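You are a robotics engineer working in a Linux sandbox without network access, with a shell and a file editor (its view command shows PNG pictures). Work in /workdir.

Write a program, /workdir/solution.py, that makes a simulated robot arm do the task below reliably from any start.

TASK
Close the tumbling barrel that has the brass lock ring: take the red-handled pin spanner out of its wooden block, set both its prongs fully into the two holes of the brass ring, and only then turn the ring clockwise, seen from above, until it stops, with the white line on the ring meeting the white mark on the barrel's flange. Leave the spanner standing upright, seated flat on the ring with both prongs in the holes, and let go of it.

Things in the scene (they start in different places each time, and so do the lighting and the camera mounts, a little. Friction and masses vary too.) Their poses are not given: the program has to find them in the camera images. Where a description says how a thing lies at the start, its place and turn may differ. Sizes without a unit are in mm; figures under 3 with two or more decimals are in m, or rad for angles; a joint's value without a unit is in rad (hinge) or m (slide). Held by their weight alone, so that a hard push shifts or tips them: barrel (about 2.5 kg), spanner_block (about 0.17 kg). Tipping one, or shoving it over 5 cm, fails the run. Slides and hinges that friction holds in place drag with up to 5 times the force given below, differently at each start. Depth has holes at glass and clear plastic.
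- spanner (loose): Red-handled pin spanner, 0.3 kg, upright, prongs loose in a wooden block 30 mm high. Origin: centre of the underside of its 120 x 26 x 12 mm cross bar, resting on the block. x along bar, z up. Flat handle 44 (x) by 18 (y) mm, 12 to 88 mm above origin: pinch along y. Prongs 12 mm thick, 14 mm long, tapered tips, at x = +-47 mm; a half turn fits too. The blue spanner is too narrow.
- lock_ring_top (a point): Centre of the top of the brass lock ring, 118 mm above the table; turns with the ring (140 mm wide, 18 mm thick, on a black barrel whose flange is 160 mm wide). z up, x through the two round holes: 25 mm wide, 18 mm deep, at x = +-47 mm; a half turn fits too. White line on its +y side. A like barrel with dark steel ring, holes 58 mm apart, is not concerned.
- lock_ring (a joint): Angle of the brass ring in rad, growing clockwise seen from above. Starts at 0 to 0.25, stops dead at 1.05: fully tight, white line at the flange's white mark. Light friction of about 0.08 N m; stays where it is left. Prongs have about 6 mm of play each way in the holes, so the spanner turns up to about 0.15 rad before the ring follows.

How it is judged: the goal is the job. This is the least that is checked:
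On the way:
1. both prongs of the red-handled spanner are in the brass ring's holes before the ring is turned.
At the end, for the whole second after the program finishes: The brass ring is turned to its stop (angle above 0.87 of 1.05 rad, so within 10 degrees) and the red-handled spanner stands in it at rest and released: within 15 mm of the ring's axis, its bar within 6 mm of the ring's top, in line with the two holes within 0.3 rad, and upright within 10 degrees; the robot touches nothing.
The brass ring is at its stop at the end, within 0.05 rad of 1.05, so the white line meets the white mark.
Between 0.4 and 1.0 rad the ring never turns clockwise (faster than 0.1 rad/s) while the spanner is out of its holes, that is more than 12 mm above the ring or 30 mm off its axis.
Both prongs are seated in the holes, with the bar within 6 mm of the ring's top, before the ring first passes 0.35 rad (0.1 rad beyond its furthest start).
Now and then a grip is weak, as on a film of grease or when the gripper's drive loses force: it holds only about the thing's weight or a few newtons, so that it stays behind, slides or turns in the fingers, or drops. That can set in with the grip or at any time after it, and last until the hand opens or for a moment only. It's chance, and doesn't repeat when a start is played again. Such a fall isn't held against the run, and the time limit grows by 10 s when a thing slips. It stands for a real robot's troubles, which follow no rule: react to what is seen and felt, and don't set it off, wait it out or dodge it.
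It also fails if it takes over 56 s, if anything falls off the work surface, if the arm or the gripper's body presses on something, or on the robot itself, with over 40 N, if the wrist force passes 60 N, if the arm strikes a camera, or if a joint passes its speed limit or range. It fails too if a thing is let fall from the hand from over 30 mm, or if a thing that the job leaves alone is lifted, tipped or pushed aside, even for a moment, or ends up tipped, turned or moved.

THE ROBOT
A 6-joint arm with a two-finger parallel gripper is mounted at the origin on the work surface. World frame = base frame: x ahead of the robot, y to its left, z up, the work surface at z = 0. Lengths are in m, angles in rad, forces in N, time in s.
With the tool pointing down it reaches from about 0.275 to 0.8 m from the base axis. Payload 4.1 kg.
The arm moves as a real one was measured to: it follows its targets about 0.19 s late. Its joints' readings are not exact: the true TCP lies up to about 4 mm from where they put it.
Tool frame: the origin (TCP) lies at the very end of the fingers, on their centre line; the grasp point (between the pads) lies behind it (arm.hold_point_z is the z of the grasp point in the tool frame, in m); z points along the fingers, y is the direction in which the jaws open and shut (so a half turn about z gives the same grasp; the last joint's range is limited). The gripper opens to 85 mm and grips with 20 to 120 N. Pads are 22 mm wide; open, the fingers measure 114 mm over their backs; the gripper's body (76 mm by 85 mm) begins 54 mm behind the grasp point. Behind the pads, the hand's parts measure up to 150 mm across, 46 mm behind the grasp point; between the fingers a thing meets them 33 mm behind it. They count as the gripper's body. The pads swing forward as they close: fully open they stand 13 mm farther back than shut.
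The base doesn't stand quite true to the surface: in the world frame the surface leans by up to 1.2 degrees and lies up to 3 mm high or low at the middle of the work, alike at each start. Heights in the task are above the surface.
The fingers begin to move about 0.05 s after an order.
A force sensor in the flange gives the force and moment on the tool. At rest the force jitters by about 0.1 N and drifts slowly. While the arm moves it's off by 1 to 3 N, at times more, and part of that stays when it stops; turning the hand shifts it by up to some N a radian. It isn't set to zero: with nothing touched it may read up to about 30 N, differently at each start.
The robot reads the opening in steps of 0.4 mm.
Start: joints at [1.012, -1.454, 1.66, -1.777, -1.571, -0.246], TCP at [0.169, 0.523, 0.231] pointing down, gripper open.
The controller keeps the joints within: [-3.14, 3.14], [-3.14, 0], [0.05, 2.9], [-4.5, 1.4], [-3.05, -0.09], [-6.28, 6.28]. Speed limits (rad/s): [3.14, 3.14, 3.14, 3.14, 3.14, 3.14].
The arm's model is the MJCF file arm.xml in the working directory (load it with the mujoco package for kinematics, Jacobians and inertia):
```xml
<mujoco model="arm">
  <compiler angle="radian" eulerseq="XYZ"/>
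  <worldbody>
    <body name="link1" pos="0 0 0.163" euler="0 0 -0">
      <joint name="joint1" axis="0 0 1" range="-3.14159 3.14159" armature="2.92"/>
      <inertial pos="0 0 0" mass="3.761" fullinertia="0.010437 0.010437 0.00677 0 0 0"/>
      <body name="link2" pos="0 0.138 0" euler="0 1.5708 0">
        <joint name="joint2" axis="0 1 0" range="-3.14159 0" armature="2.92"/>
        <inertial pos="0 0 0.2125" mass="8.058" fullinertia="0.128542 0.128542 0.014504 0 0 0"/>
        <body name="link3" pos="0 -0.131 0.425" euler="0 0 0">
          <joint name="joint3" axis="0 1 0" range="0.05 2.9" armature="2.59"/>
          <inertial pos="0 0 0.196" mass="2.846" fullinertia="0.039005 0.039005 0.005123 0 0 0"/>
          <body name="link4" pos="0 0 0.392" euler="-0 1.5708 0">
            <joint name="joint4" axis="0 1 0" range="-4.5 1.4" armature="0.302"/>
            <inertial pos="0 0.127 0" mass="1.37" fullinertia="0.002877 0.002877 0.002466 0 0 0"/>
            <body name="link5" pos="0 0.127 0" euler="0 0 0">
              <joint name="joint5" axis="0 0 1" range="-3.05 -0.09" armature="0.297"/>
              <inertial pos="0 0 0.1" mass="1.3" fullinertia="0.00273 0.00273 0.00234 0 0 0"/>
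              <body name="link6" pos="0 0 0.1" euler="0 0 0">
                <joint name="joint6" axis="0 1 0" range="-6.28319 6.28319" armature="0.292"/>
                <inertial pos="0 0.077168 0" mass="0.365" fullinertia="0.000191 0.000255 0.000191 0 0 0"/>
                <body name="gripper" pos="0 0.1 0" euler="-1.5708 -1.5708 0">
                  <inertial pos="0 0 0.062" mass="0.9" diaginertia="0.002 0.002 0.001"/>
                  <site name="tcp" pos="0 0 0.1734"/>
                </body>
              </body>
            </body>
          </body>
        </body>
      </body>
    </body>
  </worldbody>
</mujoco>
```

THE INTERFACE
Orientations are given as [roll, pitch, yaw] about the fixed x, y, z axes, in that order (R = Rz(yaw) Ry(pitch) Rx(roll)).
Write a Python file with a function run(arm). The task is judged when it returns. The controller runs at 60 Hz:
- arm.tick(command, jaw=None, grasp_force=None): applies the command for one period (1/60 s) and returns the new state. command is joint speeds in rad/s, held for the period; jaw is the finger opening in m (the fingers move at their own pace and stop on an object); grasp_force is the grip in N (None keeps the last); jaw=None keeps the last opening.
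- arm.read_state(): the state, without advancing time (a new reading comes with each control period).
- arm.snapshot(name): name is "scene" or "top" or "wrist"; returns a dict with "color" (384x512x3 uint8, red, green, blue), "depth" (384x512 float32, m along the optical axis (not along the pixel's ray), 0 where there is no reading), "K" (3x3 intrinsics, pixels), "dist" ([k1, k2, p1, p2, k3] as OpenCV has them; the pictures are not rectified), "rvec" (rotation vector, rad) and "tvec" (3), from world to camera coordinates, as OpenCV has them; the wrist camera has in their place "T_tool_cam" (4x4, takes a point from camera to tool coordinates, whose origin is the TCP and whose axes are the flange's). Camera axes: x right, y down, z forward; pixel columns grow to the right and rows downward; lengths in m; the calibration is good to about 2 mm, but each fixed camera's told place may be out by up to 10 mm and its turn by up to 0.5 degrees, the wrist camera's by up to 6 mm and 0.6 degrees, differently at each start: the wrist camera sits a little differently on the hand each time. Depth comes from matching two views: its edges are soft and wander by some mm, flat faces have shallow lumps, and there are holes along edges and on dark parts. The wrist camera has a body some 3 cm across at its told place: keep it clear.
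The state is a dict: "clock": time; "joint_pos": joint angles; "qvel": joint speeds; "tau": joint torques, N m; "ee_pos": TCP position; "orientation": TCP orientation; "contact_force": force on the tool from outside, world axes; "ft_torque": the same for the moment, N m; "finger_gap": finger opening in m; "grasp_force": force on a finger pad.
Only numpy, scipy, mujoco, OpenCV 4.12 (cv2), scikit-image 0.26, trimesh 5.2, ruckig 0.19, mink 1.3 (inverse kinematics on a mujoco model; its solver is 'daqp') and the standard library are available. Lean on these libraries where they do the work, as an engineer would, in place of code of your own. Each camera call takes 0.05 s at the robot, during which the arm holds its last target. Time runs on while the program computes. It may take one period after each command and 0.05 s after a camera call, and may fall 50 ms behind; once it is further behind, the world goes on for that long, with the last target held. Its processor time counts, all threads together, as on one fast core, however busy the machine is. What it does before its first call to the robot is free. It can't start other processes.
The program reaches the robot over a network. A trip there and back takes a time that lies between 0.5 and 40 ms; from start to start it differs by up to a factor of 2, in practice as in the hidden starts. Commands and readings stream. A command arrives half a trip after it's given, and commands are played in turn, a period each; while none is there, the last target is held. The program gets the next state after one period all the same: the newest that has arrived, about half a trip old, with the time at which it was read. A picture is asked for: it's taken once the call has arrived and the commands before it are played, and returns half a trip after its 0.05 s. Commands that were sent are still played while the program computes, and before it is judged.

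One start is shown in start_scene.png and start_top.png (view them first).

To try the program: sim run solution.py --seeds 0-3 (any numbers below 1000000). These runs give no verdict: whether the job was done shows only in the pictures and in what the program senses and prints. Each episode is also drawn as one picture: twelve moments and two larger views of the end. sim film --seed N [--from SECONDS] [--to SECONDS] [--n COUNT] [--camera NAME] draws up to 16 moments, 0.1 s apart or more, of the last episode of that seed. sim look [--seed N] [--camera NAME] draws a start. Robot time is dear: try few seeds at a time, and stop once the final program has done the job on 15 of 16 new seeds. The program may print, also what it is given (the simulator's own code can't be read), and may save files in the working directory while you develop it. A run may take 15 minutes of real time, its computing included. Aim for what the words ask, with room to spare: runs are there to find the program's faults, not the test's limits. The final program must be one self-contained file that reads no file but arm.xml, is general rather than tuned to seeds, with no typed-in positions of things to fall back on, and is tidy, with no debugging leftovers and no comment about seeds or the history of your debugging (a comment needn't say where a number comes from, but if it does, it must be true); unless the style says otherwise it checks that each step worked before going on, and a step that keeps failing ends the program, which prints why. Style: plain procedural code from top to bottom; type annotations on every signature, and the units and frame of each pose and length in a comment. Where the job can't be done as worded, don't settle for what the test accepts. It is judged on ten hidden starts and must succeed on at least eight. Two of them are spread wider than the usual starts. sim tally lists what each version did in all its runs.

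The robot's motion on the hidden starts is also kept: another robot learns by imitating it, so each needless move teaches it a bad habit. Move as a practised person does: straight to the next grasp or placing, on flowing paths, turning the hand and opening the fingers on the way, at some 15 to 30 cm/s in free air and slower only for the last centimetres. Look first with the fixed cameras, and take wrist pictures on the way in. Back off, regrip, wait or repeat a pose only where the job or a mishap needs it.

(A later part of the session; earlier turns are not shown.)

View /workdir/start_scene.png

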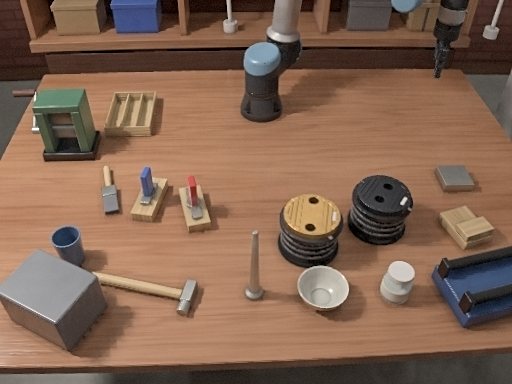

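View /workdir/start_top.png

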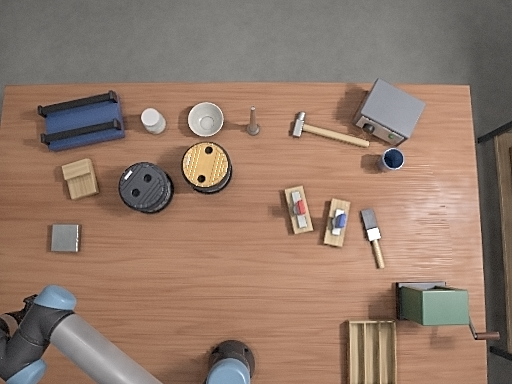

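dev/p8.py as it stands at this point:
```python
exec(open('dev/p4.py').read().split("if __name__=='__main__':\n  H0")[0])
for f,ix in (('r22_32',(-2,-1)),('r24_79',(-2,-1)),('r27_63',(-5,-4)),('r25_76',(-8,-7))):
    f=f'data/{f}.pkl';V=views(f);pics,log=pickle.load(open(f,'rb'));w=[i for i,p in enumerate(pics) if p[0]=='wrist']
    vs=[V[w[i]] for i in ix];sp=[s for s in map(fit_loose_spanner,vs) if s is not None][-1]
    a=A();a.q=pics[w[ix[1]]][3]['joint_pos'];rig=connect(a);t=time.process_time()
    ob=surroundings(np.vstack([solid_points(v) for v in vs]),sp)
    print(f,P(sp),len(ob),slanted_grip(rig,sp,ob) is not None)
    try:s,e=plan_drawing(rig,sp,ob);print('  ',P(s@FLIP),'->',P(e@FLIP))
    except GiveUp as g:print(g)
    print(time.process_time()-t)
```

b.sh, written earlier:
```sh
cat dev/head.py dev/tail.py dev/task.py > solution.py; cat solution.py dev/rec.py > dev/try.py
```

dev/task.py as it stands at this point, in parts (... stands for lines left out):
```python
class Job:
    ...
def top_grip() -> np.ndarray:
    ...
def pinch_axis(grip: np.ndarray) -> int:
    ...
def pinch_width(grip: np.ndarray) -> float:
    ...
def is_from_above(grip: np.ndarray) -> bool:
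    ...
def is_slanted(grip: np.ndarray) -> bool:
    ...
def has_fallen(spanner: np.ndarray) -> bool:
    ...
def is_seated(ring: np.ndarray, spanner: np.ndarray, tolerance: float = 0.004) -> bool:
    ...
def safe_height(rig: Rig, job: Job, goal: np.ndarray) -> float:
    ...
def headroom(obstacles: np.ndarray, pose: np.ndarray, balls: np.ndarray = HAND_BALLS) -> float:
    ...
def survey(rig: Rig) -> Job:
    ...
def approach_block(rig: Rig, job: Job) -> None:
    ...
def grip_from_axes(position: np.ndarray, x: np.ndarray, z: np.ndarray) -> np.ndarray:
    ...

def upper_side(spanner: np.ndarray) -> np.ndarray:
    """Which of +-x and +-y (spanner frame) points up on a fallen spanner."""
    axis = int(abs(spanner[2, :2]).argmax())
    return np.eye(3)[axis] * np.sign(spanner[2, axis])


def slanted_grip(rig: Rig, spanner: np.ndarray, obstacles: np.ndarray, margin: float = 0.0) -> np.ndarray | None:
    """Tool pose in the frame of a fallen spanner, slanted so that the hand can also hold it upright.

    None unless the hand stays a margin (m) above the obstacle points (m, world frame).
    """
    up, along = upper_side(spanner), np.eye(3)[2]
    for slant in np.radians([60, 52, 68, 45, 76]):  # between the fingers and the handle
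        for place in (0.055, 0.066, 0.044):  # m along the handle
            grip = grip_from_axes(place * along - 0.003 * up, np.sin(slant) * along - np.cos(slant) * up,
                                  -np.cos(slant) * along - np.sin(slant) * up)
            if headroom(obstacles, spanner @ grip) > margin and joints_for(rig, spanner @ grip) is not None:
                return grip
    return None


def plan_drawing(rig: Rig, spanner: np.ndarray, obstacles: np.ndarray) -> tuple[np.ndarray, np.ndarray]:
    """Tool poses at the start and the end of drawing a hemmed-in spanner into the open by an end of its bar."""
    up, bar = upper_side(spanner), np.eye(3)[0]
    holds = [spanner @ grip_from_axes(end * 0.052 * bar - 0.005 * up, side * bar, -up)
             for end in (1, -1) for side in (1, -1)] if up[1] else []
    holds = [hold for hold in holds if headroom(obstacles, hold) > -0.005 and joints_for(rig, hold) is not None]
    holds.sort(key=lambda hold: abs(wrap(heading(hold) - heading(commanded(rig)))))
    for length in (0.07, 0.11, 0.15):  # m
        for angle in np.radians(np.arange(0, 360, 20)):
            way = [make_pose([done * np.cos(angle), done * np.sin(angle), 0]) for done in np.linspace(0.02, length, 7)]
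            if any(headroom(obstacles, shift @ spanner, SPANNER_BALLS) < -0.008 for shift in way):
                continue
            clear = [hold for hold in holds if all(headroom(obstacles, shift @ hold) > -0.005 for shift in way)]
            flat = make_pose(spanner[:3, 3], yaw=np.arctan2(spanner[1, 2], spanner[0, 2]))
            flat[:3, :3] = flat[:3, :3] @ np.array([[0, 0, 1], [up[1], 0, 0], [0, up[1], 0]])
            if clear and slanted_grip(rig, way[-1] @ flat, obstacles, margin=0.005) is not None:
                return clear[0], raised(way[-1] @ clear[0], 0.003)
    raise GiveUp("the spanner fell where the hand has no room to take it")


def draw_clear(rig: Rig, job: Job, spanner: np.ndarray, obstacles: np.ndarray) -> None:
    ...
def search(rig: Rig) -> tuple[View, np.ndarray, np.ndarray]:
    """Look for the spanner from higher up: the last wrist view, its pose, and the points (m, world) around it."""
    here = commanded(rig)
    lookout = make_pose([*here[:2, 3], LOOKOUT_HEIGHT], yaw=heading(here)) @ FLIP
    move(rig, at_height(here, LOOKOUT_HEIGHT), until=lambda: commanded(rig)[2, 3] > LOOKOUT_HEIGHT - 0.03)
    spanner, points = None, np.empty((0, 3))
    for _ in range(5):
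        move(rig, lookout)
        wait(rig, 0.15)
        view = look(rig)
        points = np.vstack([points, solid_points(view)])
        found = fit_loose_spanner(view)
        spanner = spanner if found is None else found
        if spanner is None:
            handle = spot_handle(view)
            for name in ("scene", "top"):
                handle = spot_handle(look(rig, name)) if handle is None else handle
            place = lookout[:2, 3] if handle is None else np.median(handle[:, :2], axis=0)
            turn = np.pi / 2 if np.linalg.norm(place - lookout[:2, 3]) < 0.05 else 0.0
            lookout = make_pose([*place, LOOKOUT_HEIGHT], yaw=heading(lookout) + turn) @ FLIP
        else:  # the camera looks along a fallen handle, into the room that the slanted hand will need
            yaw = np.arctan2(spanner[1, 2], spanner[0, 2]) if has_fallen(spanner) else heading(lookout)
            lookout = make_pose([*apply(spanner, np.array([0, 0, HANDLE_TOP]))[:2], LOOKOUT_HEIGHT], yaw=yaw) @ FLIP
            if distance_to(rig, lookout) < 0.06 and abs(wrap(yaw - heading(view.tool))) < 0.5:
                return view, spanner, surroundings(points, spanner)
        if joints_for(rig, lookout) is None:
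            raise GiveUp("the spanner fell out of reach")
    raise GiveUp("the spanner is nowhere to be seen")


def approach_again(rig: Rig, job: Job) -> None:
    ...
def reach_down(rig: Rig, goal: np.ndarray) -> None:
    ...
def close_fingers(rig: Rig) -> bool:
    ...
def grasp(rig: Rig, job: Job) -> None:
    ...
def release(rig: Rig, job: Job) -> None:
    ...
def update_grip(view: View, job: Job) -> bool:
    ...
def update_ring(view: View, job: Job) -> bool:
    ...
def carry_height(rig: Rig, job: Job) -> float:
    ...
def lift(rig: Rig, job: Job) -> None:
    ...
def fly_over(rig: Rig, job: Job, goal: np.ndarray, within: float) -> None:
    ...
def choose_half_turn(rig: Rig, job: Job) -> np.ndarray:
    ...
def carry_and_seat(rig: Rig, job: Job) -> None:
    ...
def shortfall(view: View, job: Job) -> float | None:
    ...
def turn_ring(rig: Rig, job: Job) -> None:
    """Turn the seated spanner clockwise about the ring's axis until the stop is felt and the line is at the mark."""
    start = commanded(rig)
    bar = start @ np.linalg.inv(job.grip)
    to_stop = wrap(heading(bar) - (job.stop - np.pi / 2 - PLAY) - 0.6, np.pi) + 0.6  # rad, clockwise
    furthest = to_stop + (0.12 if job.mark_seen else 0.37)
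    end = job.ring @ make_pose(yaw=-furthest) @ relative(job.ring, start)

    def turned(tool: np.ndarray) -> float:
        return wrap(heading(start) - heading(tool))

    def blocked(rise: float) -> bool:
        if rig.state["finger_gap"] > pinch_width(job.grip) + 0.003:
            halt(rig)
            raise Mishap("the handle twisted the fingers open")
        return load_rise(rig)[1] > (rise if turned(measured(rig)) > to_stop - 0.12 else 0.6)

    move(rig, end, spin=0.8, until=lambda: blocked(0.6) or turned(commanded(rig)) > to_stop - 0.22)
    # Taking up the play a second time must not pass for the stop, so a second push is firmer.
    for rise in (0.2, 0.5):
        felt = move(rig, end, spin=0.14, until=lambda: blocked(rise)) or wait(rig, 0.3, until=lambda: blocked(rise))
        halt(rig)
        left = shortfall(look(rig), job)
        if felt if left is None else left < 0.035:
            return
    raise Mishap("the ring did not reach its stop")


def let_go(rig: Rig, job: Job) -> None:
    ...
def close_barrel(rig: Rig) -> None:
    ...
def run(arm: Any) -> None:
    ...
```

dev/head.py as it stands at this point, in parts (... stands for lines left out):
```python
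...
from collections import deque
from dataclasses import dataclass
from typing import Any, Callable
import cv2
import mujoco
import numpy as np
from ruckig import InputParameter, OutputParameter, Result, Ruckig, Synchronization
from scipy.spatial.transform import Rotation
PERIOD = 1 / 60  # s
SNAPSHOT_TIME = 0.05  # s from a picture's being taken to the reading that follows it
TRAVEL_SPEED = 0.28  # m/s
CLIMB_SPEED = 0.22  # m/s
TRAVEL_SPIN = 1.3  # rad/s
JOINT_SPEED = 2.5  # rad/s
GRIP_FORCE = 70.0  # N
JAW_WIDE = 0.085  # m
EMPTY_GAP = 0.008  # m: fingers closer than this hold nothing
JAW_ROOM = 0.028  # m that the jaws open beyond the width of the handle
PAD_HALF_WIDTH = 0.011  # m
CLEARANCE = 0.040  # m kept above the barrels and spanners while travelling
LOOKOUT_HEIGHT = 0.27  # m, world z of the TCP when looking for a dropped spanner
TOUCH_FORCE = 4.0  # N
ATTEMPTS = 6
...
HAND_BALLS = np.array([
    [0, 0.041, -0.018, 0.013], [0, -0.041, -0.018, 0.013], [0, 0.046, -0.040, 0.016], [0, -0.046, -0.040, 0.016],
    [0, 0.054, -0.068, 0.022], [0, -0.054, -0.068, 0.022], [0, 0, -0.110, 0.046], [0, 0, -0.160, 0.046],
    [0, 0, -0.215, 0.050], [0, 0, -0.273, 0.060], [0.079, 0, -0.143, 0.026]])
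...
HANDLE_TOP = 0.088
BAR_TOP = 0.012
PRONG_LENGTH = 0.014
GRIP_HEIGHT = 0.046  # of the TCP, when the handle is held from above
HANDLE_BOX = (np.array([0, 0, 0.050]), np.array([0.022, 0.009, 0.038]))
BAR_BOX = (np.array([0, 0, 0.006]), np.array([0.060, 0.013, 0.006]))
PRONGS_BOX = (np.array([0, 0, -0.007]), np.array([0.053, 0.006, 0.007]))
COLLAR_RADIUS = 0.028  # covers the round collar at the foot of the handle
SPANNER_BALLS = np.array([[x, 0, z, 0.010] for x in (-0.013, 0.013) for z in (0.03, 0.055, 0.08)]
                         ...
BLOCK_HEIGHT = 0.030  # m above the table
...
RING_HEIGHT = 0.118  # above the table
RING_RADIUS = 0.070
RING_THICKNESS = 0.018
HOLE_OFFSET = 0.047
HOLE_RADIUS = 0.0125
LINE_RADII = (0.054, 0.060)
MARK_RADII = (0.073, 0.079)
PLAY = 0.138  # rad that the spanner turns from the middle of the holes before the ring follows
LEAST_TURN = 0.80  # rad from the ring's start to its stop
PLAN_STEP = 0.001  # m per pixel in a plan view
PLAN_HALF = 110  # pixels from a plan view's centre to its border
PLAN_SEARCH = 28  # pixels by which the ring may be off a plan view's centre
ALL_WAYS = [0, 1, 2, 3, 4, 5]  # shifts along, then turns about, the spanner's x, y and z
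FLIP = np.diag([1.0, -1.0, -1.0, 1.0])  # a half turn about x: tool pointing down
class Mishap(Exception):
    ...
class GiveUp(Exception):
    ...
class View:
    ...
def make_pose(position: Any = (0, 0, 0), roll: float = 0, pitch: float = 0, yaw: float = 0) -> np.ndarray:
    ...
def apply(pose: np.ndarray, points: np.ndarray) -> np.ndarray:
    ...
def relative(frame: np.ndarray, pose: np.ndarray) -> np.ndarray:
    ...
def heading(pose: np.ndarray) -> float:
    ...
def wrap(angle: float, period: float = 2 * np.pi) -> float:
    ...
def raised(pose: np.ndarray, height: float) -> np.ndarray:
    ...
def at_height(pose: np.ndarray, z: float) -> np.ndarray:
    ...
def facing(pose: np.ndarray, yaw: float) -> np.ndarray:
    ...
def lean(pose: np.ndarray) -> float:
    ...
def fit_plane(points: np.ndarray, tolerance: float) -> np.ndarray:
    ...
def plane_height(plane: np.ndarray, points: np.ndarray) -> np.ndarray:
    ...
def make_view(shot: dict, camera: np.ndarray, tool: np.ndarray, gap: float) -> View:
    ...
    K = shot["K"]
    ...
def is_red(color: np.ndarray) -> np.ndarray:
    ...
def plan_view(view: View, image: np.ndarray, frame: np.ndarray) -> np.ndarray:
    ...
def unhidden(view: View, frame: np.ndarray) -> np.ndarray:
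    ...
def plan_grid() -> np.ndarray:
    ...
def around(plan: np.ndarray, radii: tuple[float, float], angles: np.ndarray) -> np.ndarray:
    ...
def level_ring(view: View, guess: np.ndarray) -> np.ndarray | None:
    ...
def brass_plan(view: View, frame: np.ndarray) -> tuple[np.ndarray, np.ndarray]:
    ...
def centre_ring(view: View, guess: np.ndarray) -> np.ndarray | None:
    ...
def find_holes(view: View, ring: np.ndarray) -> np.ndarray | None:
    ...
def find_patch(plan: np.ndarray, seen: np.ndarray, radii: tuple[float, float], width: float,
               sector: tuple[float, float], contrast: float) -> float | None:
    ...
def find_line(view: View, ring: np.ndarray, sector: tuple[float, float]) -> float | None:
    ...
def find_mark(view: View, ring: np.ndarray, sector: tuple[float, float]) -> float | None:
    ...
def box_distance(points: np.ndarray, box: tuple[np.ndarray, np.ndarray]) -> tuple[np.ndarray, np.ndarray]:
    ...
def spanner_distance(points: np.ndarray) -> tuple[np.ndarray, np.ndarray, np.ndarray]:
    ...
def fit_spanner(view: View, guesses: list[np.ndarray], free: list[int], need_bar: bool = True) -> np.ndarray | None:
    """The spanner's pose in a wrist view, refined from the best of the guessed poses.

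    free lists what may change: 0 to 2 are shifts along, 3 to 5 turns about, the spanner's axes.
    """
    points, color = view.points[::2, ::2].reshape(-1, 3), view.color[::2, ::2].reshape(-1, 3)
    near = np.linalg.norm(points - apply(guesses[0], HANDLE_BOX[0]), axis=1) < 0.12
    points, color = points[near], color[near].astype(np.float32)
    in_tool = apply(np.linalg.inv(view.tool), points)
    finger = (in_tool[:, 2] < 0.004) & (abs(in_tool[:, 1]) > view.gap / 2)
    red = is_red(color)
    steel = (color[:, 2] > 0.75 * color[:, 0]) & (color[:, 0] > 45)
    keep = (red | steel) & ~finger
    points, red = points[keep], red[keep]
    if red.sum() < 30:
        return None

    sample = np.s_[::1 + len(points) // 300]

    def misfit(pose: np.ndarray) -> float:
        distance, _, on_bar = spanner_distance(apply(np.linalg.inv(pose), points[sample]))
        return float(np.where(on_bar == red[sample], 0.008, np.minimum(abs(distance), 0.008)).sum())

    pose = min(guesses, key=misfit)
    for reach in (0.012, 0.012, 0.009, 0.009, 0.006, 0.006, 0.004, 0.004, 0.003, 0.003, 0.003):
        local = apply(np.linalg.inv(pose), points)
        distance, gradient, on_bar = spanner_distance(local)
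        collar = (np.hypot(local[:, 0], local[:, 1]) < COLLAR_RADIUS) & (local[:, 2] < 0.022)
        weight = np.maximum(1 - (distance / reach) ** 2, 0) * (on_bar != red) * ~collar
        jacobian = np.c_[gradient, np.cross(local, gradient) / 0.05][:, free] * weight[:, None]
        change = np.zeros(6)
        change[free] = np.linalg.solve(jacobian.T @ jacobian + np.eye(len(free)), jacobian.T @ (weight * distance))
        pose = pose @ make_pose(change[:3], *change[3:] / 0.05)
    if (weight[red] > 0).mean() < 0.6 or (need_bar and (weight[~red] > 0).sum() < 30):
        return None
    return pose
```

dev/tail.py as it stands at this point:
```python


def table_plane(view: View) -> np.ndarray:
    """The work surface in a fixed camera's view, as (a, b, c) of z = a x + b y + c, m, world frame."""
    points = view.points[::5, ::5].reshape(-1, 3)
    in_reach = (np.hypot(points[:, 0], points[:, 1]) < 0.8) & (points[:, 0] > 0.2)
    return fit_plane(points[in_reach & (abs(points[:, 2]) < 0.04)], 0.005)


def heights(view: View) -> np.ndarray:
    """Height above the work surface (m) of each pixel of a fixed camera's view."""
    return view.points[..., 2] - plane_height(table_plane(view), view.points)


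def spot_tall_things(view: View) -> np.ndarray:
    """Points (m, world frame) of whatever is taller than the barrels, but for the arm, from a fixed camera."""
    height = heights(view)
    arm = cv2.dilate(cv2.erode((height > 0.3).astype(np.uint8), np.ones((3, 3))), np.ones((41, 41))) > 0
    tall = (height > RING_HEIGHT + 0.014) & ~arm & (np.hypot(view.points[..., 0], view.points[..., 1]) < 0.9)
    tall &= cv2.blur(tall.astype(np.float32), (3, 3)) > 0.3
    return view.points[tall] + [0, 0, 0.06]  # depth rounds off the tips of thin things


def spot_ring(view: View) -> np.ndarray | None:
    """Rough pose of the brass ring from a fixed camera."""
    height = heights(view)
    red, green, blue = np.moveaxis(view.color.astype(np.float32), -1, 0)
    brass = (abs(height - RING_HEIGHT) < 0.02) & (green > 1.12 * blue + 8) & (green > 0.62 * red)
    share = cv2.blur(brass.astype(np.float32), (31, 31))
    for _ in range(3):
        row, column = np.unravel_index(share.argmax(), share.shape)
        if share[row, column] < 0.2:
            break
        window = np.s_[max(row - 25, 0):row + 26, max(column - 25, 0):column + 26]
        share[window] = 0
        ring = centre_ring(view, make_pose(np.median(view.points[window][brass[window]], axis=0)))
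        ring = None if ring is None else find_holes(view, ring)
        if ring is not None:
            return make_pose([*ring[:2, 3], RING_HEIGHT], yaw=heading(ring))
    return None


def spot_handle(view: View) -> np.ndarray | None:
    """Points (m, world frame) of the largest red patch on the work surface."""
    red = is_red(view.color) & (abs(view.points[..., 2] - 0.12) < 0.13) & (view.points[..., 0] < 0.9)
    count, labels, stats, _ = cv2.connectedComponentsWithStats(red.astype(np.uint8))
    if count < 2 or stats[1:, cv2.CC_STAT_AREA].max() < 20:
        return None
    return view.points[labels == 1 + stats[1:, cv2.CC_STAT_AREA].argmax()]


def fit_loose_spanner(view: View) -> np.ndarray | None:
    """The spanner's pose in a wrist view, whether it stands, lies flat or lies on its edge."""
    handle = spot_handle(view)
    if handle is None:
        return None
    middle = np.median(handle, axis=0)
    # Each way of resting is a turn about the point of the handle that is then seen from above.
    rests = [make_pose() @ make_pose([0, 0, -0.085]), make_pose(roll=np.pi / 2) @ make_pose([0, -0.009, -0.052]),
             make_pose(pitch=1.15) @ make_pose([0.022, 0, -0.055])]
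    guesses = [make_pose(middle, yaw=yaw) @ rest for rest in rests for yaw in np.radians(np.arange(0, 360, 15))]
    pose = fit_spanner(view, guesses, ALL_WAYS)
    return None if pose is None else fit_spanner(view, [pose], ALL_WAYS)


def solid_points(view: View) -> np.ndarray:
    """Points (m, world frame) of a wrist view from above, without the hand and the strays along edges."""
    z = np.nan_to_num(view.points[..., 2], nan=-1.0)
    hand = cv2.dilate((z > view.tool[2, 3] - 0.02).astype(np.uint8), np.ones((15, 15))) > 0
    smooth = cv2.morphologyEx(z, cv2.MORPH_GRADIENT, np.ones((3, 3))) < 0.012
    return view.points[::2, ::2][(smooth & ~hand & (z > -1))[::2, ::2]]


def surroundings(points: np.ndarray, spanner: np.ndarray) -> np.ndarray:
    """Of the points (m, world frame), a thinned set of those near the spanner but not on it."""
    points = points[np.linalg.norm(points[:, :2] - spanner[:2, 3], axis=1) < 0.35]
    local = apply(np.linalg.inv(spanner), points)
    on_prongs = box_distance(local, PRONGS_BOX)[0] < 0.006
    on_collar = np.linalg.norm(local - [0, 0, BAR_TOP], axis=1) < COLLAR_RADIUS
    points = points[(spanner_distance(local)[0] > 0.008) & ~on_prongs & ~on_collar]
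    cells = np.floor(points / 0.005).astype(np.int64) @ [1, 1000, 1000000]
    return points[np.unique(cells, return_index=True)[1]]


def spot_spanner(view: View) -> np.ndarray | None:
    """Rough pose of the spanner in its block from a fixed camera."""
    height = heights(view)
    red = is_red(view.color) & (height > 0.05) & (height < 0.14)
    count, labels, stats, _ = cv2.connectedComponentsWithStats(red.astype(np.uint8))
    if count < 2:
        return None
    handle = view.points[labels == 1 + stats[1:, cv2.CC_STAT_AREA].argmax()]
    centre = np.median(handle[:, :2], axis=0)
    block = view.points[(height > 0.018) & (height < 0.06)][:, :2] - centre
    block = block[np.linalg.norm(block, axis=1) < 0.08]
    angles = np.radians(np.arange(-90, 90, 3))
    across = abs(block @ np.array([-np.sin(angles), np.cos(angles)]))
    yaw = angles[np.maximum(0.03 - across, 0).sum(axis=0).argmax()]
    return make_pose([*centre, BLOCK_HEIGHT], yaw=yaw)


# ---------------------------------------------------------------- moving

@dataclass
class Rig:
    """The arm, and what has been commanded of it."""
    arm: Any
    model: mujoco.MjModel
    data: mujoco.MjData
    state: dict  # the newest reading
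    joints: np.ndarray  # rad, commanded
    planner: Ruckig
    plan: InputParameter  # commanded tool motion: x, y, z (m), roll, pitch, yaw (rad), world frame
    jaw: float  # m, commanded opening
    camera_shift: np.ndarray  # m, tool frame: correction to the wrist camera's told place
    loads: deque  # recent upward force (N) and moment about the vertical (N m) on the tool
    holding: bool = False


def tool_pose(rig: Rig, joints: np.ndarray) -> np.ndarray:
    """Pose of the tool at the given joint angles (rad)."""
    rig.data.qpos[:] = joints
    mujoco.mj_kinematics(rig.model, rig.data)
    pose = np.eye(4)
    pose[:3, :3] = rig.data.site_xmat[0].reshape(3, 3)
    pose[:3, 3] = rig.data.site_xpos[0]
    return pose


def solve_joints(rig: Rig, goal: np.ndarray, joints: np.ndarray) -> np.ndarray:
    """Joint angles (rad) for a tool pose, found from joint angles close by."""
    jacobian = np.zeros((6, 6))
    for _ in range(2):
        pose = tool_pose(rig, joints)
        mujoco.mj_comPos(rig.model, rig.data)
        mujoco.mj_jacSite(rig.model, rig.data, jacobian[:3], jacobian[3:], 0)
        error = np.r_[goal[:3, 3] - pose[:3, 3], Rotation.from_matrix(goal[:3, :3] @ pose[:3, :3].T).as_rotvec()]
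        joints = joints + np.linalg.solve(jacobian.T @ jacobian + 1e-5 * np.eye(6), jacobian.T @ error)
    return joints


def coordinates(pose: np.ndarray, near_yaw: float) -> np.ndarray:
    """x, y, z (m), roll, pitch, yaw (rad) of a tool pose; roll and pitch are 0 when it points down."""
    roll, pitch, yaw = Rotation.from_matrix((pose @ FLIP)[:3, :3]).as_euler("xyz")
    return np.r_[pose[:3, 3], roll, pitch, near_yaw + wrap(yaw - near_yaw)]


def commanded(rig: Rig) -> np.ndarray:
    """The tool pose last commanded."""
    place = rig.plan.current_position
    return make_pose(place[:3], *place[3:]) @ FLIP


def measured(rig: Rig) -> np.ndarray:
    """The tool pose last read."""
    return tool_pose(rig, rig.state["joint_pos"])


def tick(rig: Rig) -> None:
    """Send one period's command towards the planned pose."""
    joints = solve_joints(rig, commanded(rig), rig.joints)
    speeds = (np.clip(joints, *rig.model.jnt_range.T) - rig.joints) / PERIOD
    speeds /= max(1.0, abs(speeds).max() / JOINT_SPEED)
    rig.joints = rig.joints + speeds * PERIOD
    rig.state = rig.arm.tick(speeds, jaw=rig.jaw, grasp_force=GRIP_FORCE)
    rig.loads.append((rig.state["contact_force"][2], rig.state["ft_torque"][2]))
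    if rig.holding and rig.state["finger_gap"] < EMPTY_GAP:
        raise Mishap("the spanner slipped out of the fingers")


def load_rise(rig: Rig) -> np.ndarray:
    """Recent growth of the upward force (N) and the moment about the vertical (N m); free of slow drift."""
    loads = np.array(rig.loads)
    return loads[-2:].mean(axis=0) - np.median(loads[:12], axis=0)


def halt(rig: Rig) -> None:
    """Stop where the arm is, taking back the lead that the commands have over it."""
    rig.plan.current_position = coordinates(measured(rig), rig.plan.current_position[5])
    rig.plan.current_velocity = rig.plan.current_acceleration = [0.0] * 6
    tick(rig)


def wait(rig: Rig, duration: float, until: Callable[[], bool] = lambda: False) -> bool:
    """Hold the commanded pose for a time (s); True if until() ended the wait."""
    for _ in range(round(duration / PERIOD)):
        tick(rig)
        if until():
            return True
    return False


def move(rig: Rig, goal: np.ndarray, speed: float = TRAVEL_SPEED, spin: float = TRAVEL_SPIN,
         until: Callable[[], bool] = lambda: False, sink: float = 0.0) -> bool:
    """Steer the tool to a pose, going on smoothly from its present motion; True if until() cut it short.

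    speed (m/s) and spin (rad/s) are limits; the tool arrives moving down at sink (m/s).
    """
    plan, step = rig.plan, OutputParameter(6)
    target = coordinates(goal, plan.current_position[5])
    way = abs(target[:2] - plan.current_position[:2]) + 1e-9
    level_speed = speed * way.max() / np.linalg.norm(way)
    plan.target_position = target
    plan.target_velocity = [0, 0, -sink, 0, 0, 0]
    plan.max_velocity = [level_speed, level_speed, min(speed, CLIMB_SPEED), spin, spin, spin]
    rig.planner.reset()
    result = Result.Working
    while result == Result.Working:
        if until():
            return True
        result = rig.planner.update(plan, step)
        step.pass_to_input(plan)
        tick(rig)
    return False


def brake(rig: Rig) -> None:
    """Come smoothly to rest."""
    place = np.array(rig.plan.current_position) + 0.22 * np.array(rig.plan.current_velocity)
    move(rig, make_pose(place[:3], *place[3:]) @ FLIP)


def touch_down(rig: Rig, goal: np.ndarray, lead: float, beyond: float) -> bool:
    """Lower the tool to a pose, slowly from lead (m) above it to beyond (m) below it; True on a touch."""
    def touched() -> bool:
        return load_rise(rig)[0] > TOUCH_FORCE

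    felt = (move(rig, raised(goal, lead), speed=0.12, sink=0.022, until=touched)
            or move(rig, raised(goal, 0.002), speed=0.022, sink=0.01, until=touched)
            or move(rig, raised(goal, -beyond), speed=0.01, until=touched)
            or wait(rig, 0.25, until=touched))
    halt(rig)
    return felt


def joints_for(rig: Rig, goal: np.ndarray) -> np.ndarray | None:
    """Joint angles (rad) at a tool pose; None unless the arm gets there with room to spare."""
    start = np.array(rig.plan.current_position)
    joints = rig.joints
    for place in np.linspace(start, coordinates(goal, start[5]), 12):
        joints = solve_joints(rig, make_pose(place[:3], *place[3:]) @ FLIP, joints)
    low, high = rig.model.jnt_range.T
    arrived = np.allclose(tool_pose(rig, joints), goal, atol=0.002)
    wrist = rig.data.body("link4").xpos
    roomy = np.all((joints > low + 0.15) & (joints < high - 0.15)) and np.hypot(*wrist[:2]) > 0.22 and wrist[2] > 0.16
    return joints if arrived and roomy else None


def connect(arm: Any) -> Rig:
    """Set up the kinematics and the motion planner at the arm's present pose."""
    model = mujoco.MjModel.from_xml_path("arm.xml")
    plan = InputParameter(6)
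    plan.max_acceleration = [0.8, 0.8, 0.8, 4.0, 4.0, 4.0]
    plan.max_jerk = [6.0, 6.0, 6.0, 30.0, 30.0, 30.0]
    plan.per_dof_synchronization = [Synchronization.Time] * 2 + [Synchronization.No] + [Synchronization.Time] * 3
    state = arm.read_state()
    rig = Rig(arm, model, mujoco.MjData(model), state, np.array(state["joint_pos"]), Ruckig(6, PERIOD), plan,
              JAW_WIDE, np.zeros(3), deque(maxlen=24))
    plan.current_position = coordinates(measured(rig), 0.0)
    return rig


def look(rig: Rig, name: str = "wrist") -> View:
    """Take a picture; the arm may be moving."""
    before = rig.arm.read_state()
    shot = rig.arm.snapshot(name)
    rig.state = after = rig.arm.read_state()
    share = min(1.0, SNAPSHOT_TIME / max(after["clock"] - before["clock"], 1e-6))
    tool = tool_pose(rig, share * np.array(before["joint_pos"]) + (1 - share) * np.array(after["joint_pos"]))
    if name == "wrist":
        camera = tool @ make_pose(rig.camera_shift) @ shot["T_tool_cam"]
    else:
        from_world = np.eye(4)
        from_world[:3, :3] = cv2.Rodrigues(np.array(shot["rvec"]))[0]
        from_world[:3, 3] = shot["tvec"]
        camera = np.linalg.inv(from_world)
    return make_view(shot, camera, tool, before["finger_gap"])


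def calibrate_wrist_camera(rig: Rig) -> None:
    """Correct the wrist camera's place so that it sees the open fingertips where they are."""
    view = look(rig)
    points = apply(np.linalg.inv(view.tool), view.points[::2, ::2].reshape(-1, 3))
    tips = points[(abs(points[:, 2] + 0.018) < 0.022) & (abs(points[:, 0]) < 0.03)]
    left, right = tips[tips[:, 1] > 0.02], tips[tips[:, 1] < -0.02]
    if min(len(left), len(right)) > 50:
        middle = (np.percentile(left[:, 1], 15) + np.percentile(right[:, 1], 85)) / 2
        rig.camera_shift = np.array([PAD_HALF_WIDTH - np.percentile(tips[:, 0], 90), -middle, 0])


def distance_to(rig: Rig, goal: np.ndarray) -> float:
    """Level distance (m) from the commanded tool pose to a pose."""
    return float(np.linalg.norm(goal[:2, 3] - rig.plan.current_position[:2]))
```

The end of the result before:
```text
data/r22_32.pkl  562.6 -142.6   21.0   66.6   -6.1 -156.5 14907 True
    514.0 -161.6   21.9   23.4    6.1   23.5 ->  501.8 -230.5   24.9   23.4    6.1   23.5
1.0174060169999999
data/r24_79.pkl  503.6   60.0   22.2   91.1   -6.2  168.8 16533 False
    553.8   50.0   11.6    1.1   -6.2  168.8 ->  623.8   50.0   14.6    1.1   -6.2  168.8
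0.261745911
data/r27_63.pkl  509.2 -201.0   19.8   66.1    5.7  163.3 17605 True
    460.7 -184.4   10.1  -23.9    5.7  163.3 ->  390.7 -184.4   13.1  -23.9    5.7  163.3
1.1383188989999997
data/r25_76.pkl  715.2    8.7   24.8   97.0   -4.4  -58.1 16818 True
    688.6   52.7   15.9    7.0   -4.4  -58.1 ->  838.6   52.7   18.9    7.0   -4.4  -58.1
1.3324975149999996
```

```bash
cd /workdir; python - <<'E'
def sub(f,a,b):
    s=open(f).read(); assert a in s,a; open(f,'w').write(s.replace(a,b))
K='dev/task.py'
sub(K,'margin: float = 0.0)','margin: float = 0.004)')
sub(K,'margin=0.005','margin=0.008')
sub(K,'''            if any(headroom(obstacles, shift @ spanner, SPANNER_BALLS) < -0.008 for shift in way):
''','''            in_reach = 0.35 < np.hypot(*(way[-1] @ spanner)[:2, 3]) < 0.72
            if not in_reach or any(headroom(obstacles, shift @ spanner, SPANNER_BALLS) < -0.008 for shift in way):
''')
sub(K,'''            flat = make_pose(spanner[:3, 3], yaw=np.arctan2(spanner[1, 2], spanner[0, 2]))
            flat[:3, :3] = flat[:3, :3] @ np.array([[0, 0, 1], [up[1], 0, 0], [0, up[1], 0]])
''','')
sub(K,'''    for length in (0.07''','''    flat = make_pose(spanner[:3, 3], roll=up[1] * np.pi / 2, yaw=heading(spanner))  # as it will lie in the open
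    for length in (0.07''')
E
sh dev/b.sh; OPENBLAS_NUM_THREADS=1 python dev/p8.py; cat dev/try.py dev/inj_drop.py > dev/try_drop.py; sim run dev/try_drop.py --seeds 4,7,10
```

```text
data/r22_32.pkl  562.6 -142.6   21.0   66.6   -6.1 -156.5 14907 True
    514.0 -161.6   21.9   23.4    6.1   23.5 ->  526.1 -230.5   24.9   23.4    6.1   23.5
1.679679998
data/r24_79.pkl  503.6   60.0   22.2   91.1   -6.2  168.8 16533 False
    553.8   50.0   11.6    1.1   -6.2  168.8 ->  623.8   50.0   14.6    1.1   -6.2  168.8
0.375470628
data/r27_63.pkl  509.2 -201.0   19.8   66.1    5.7  163.3 17605 True
    460.7 -184.4   10.1  -23.9    5.7  163.3 ->  394.9 -160.4   13.1  -23.9    5.7  163.3
1.2198521979999999
data/r25_76.pkl  715.2    8.7   24.8   97.0   -4.4  -58.1 16818 True
the spanner fell where the hand has no room to take it
1.1971036819999998
seed 4: ran (40.83 s, 0.55 s of it while the program computed)
  peaks (forces smoothed over 0.04 s; joint_speed as a share of its limit): {'wrist_N': 6.87, 'joint_speed': 0.43}
  printed:
    inject 6.3833 [ 0.57520936 -0.22293435  0.2187447 ]
    At 6.7 s the spanner slipped out of the fingers.
      loose 606.3 -107.5 24.1 98.5 0.4 -175.5
      loose 608.5 -109.4 24.6 98.8 0.3 -175.7
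    At 16.5 s the spanner lay hemmed in and had to be drawn clear first.
      loose 679.4 -109.1 23.7 98.9 0.5 -175.0
      loose 676.7 -108.5 24.6 98.7 0.8 -177.1
      seat True 0.1 -0.1 1.3 0.1 0.0 180.0
    At 30.2 s the spanner is seated, but not held as turning needs.
      loose 614.3 344.7 113.5 -0.8 -0.5 -0.5
      seat True 0.0 -1.4 -0.4 -0.8 -0.5 -179.0
      short 0.005 True
      short 0.01 True
      seat True -0.7 0.5 -1.0 -0.2 -0.2 114.2
    Done: the ring is at its stop and the spanner stands in it.
    data/r32_65.pkl
seed 7: ran (39.35 s, 0.68 s of it while the program computed)
  peaks (forces smoothed over 0.04 s; joint_speed as a share of its limit): {'wrist_N': 21.34, 'joint_speed': 0.44}
  printed:
    inject 6.0333 [ 0.51085104 -0.06572862  0.21846743]
    At 6.3 s the spanner slipped out of the fingers.
      loose 504.4 32.0 24.3 98.5 -0.2 173.3
      loose 506.5 29.7 24.0 98.3 0.9 172.2
    At 16.0 s the spanner lay hemmed in and had to be drawn clear first.
      loose 575.9 37.8 23.5 98.8 1.5 167.6
      loose 574.6 34.9 24.5 98.7 1.0 167.1
      seat True 0.1 0.3 -0.5 -0.4 0.0 180.0
    At 29.3 s the spanner is seated, but not held as turning needs.
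      loose 426.7 189.9 118.3 -0.1 -0.7 11.1
      seat True -1.1 4.3 0.1 -1.1 -0.7 -179.2
      short -0.01 True
      short -0.005 True
      seat True 2.9 3.2 0.7 -0.3 0.2 116.9
    Done: the ring is at its stop and the spanner stands in it.
    data/r31_66.pkl
seed 10: ran (35.93 s, 0.29 s of it while the program computed)
  peaks (forces smoothed over 0.04 s; joint_speed as a share of its limit): {'wrist_N': 10.29, 'joint_speed': 0.43}
  printed:
    inject 6.3833 [ 0.50024029 -0.26770191  0.21903839]
    At 6.7 s the spanner slipped out of the fingers.
      loose 513.6 -201.3 19.3 65.1 0.4 162.3
      loose 536.3 -114.3 59.4 112.2 1.7 -13.2
      loose 511.4 -204.3 20.3 66.2 0.9 161.3
      loose None
      grip True moved 4.3 -0.0 -2.3 50.7 -0.0 -65.8 -90.0
      grip True moved 3.4 -0.0 -2.2 54.2 -0.0 -66.3 -90.0
      seat True 0.1 0.1 1.7 0.0 0.0 -180.0
    At 25.7 s the spanner is seated, but not held as turning needs.
      loose 558.2 264.0 114.4 0.0 -0.5 -8.4
      seat True 1.1 -0.5 0.0 -0.6 -0.6 -179.7
      short -0.01 True
      short -0.005 True
      seat True -0.4 -0.4 -0.2 -0.0 0.2 125.7
    Done: the ring is at its stop and the spanner stands in it.
    data/r30_68.pkl
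seed 4 drawn, picture: /workdir/pics/film_39_4.png
seed 7 drawn, picture: /workdir/pics/film_39_7.png
seed 10 drawn, picture: /workdir/pics/film_39_10.png
3 run
```

View /workdir/pics/film_39_10.png

View /workdir/pics/film_39_4.png

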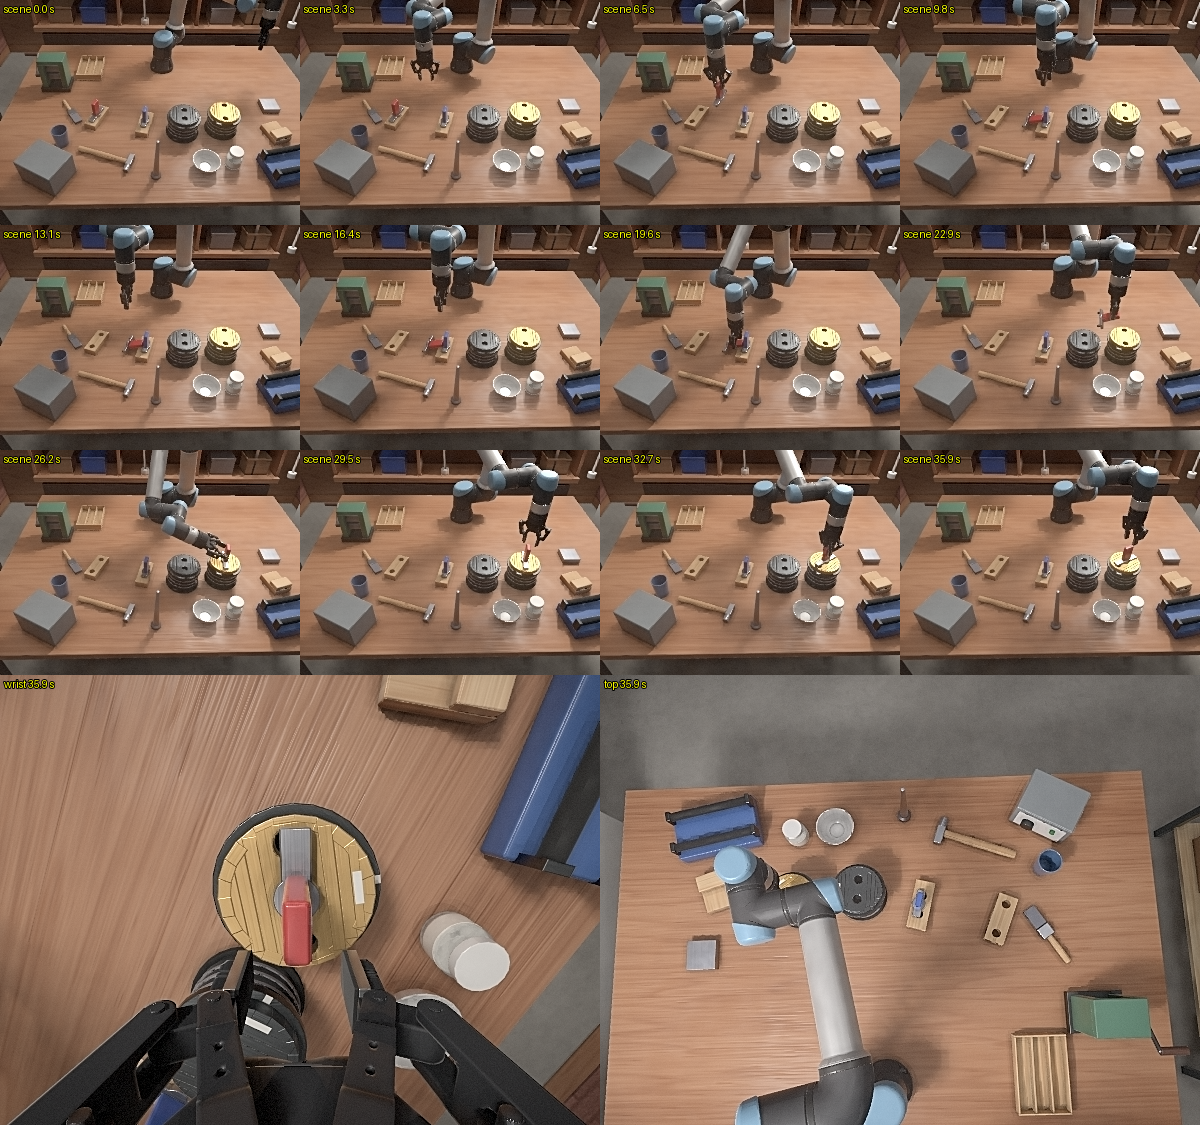

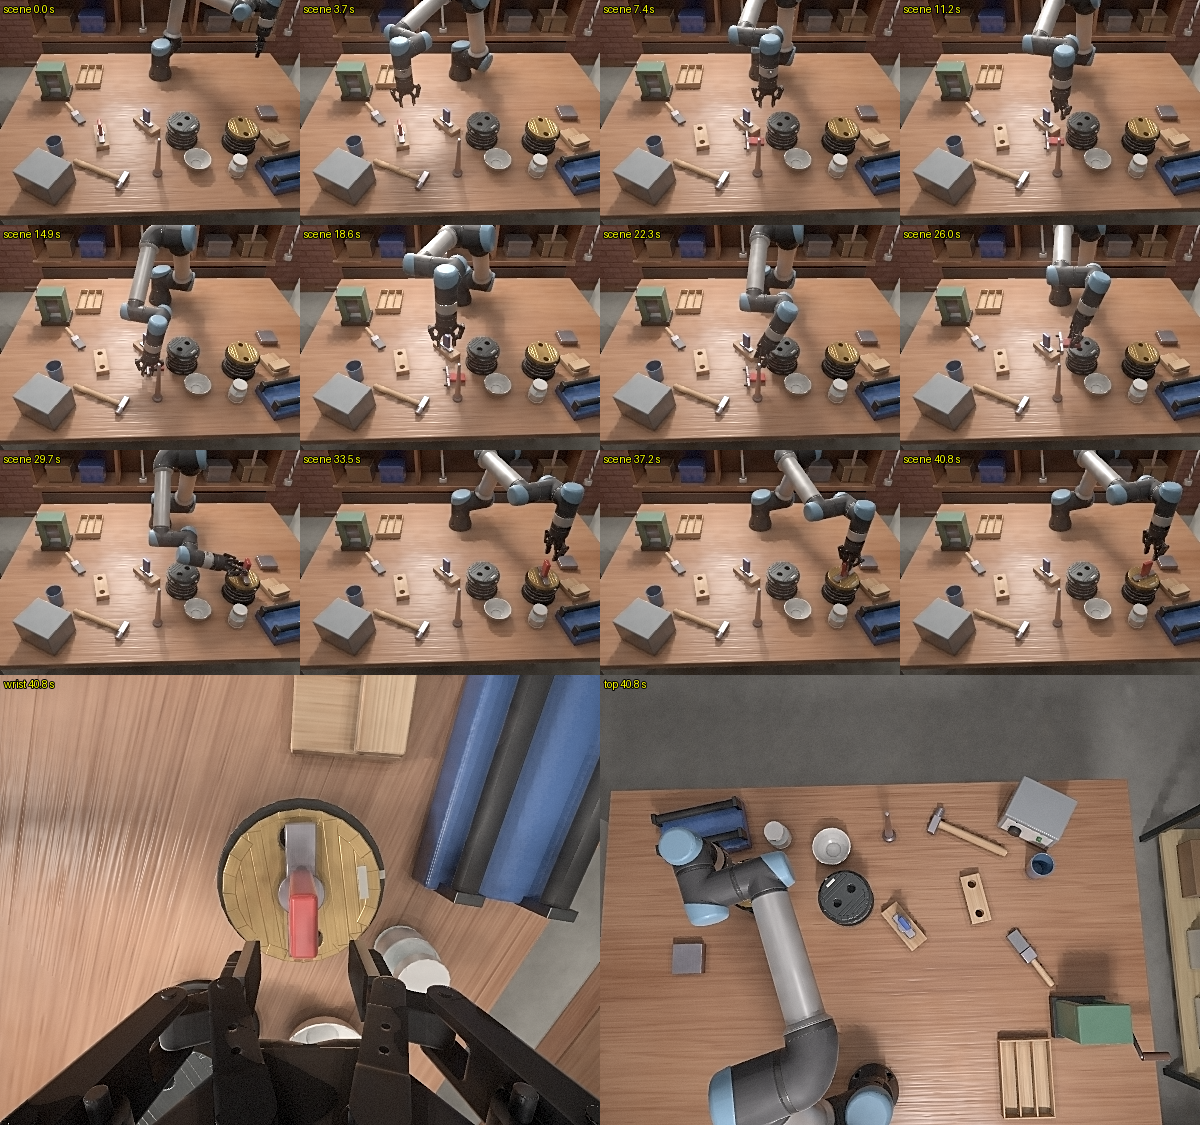

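```bash
cd /workdir; python - <<'E'
def sub(f,a,b):
    s=open(f).read(); assert a in s,a; open(f,'w').write(s.replace(a,b))
H,T,K='dev/head.py','dev/tail.py','dev/task.py'
sub(H,"steel = (color[:, 2] > 0.75 * color[:, 0]) & (color[:, 0] > 45)","steel = (color[:, 2] > 0.75 * color[:, 0]) & (color[:, 2] < 1.5 * color[:, 0]) & (color[:, 0] > 45)")
sub(K,'''        found = fit_loose_spanner(view)
''','''        found = None if spanner is None else fit_spanner(view, [spanner], ALL_WAYS)
        found = fit_loose_spanner(view) if found is None else found
''')
sub(K,'''    end = job.ring @ make_pose(yaw=-furthest) @ relative(job.ring, start)
''','''    centred = make_pose([*(job.ring - bar)[:2, 3], 0]) @ start
    end = job.ring @ make_pose(yaw=-furthest) @ relative(job.ring, centred)
''')
sub(T,"rests = [make_pose() @ make_pose([0, 0, -0.085])","rests = [make_pose([0, 0, -0.085])")
E
sh dev/b.sh
mk(){ cat dev/try.py > dev/try_$1.py; cat >> dev/try_$1.py <<E
def inject(s, jaw, force):
    st = s.log[-1][0]; m = s.mem
    if 'p0' not in m and st['grasp_force'] > 40: m['p0'] = st['ee_pos']
    if 'p0' in m and 't' not in m and ($2):
        m['t'] = st['clock']; m['n'] = len(s.log); print('inject', st['clock'], st['ee_pos'])
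    if 't' in m and $3: return $4, force
    if 't' in m and jaw > .03: m['open'] = 1
    return jaw, force
E
}
mk lift "st['ee_pos'][2] - m['p0'][2] > .001" "len(s.log) < m['n'] + 6" 0.0195
mk slide "st['ee_pos'][1] - m['p0'][1] > .06" "len(s.log) < m['n'] + 3" 0.019
mk twist "st['ee_pos'][1] - m['p0'][1] > .1 and st['ee_pos'][2] < .18 and st['qvel'][5] > .6" "'open' not in m and jaw < .03" 0.026
sim run dev/try_lift.py --seeds 15 | grep -v drawn; sim run dev/try_slide.py --seeds 16| grep -v drawn; sim run dev/try_twist.py --seeds 17| grep -v drawn
```

```text
seed 15: ran (18.8 s, 0.1 s of it while the program computed)
  peaks (forces smoothed over 0.04 s; joint_speed as a share of its limit): {'wrist_N': 8.94, 'joint_speed': 0.25}
  printed:
    At 3.8 s the wrist camera did not find the spanner in its block.
    inject 5.6833 [ 0.62007597 -0.34110775  0.08970419]
      grip True moved 18.0 -0.4 1.0 63.9 -0.0 0.1 -0.0
    At 7.0 s the spanner slid in the fingers as it was lifted.
      seat True -0.2 0.1 -0.4 -0.0 0.1 0.0
      short -0.055 True
      short -0.04 True
      seat True -1.9 0.5 -1.2 -0.0 -0.1 -52.5
    Done: the ring is at its stop and the spanner stands in it.
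    data/r33_95.pkl
1 run
seed 16: stopped at 56.00 s: out of time (56.0 s, 0.15 s of it while the program computed)
  peaks (forces smoothed over 0.04 s; joint_speed as a share of its limit): {'wrist_N': 15.95, 'joint_speed': 0.48}
  printed:
    inject 5.65 [ 0.50172018 -0.11778997  0.21666571]
    At 5.9 s the spanner slipped out of the fingers.
      loose 506.5 -88.9 23.9 72.2 4.9 -23.2
      grip True moved 3.1 -0.0 -5.2 52.8 0.0 -60.6 -90.0
      seat True -0.0 0.3 -1.1 -0.2 -0.0 180.0
    At 19.9 s the spanner is seated, but not held as turning needs.
      loose 570.9 21.7 121.7 -1.7 -0.6 13.8
      seat True 1.2 3.4 0.0 1.1 0.8 1.2
      short 0.595 True
      short 0.595 True
    At 34.8 s the ring did not reach its stop.
      seat True -1.4 0.4 1.4 0.7 1.2 -23.4
      short 0.595 True
      short 0.595 True
    At 45.0 s the ring did not reach its stop.
      seat True -1.2 0.9 1.4 0.7 1.2 -22.7
      short 0.595 True
      short 0.595 True
    At 55.3 s the ring did not reach its stop.
1 run
seed 17: stopped at 4.94 s: the force at the wrist passed 60 N (4.94 s)
  peaks (forces smoothed over 0.04 s; joint_speed as a share of its limit): {'wrist_N': 61.87, 'joint_speed': 0.26}
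  printed:
      grip True moved 18.9 0.6 0.3 64.9 0.0 0.9 0.0
    At 4.9 s the spanner slipped out of the fingers.
1 run
```

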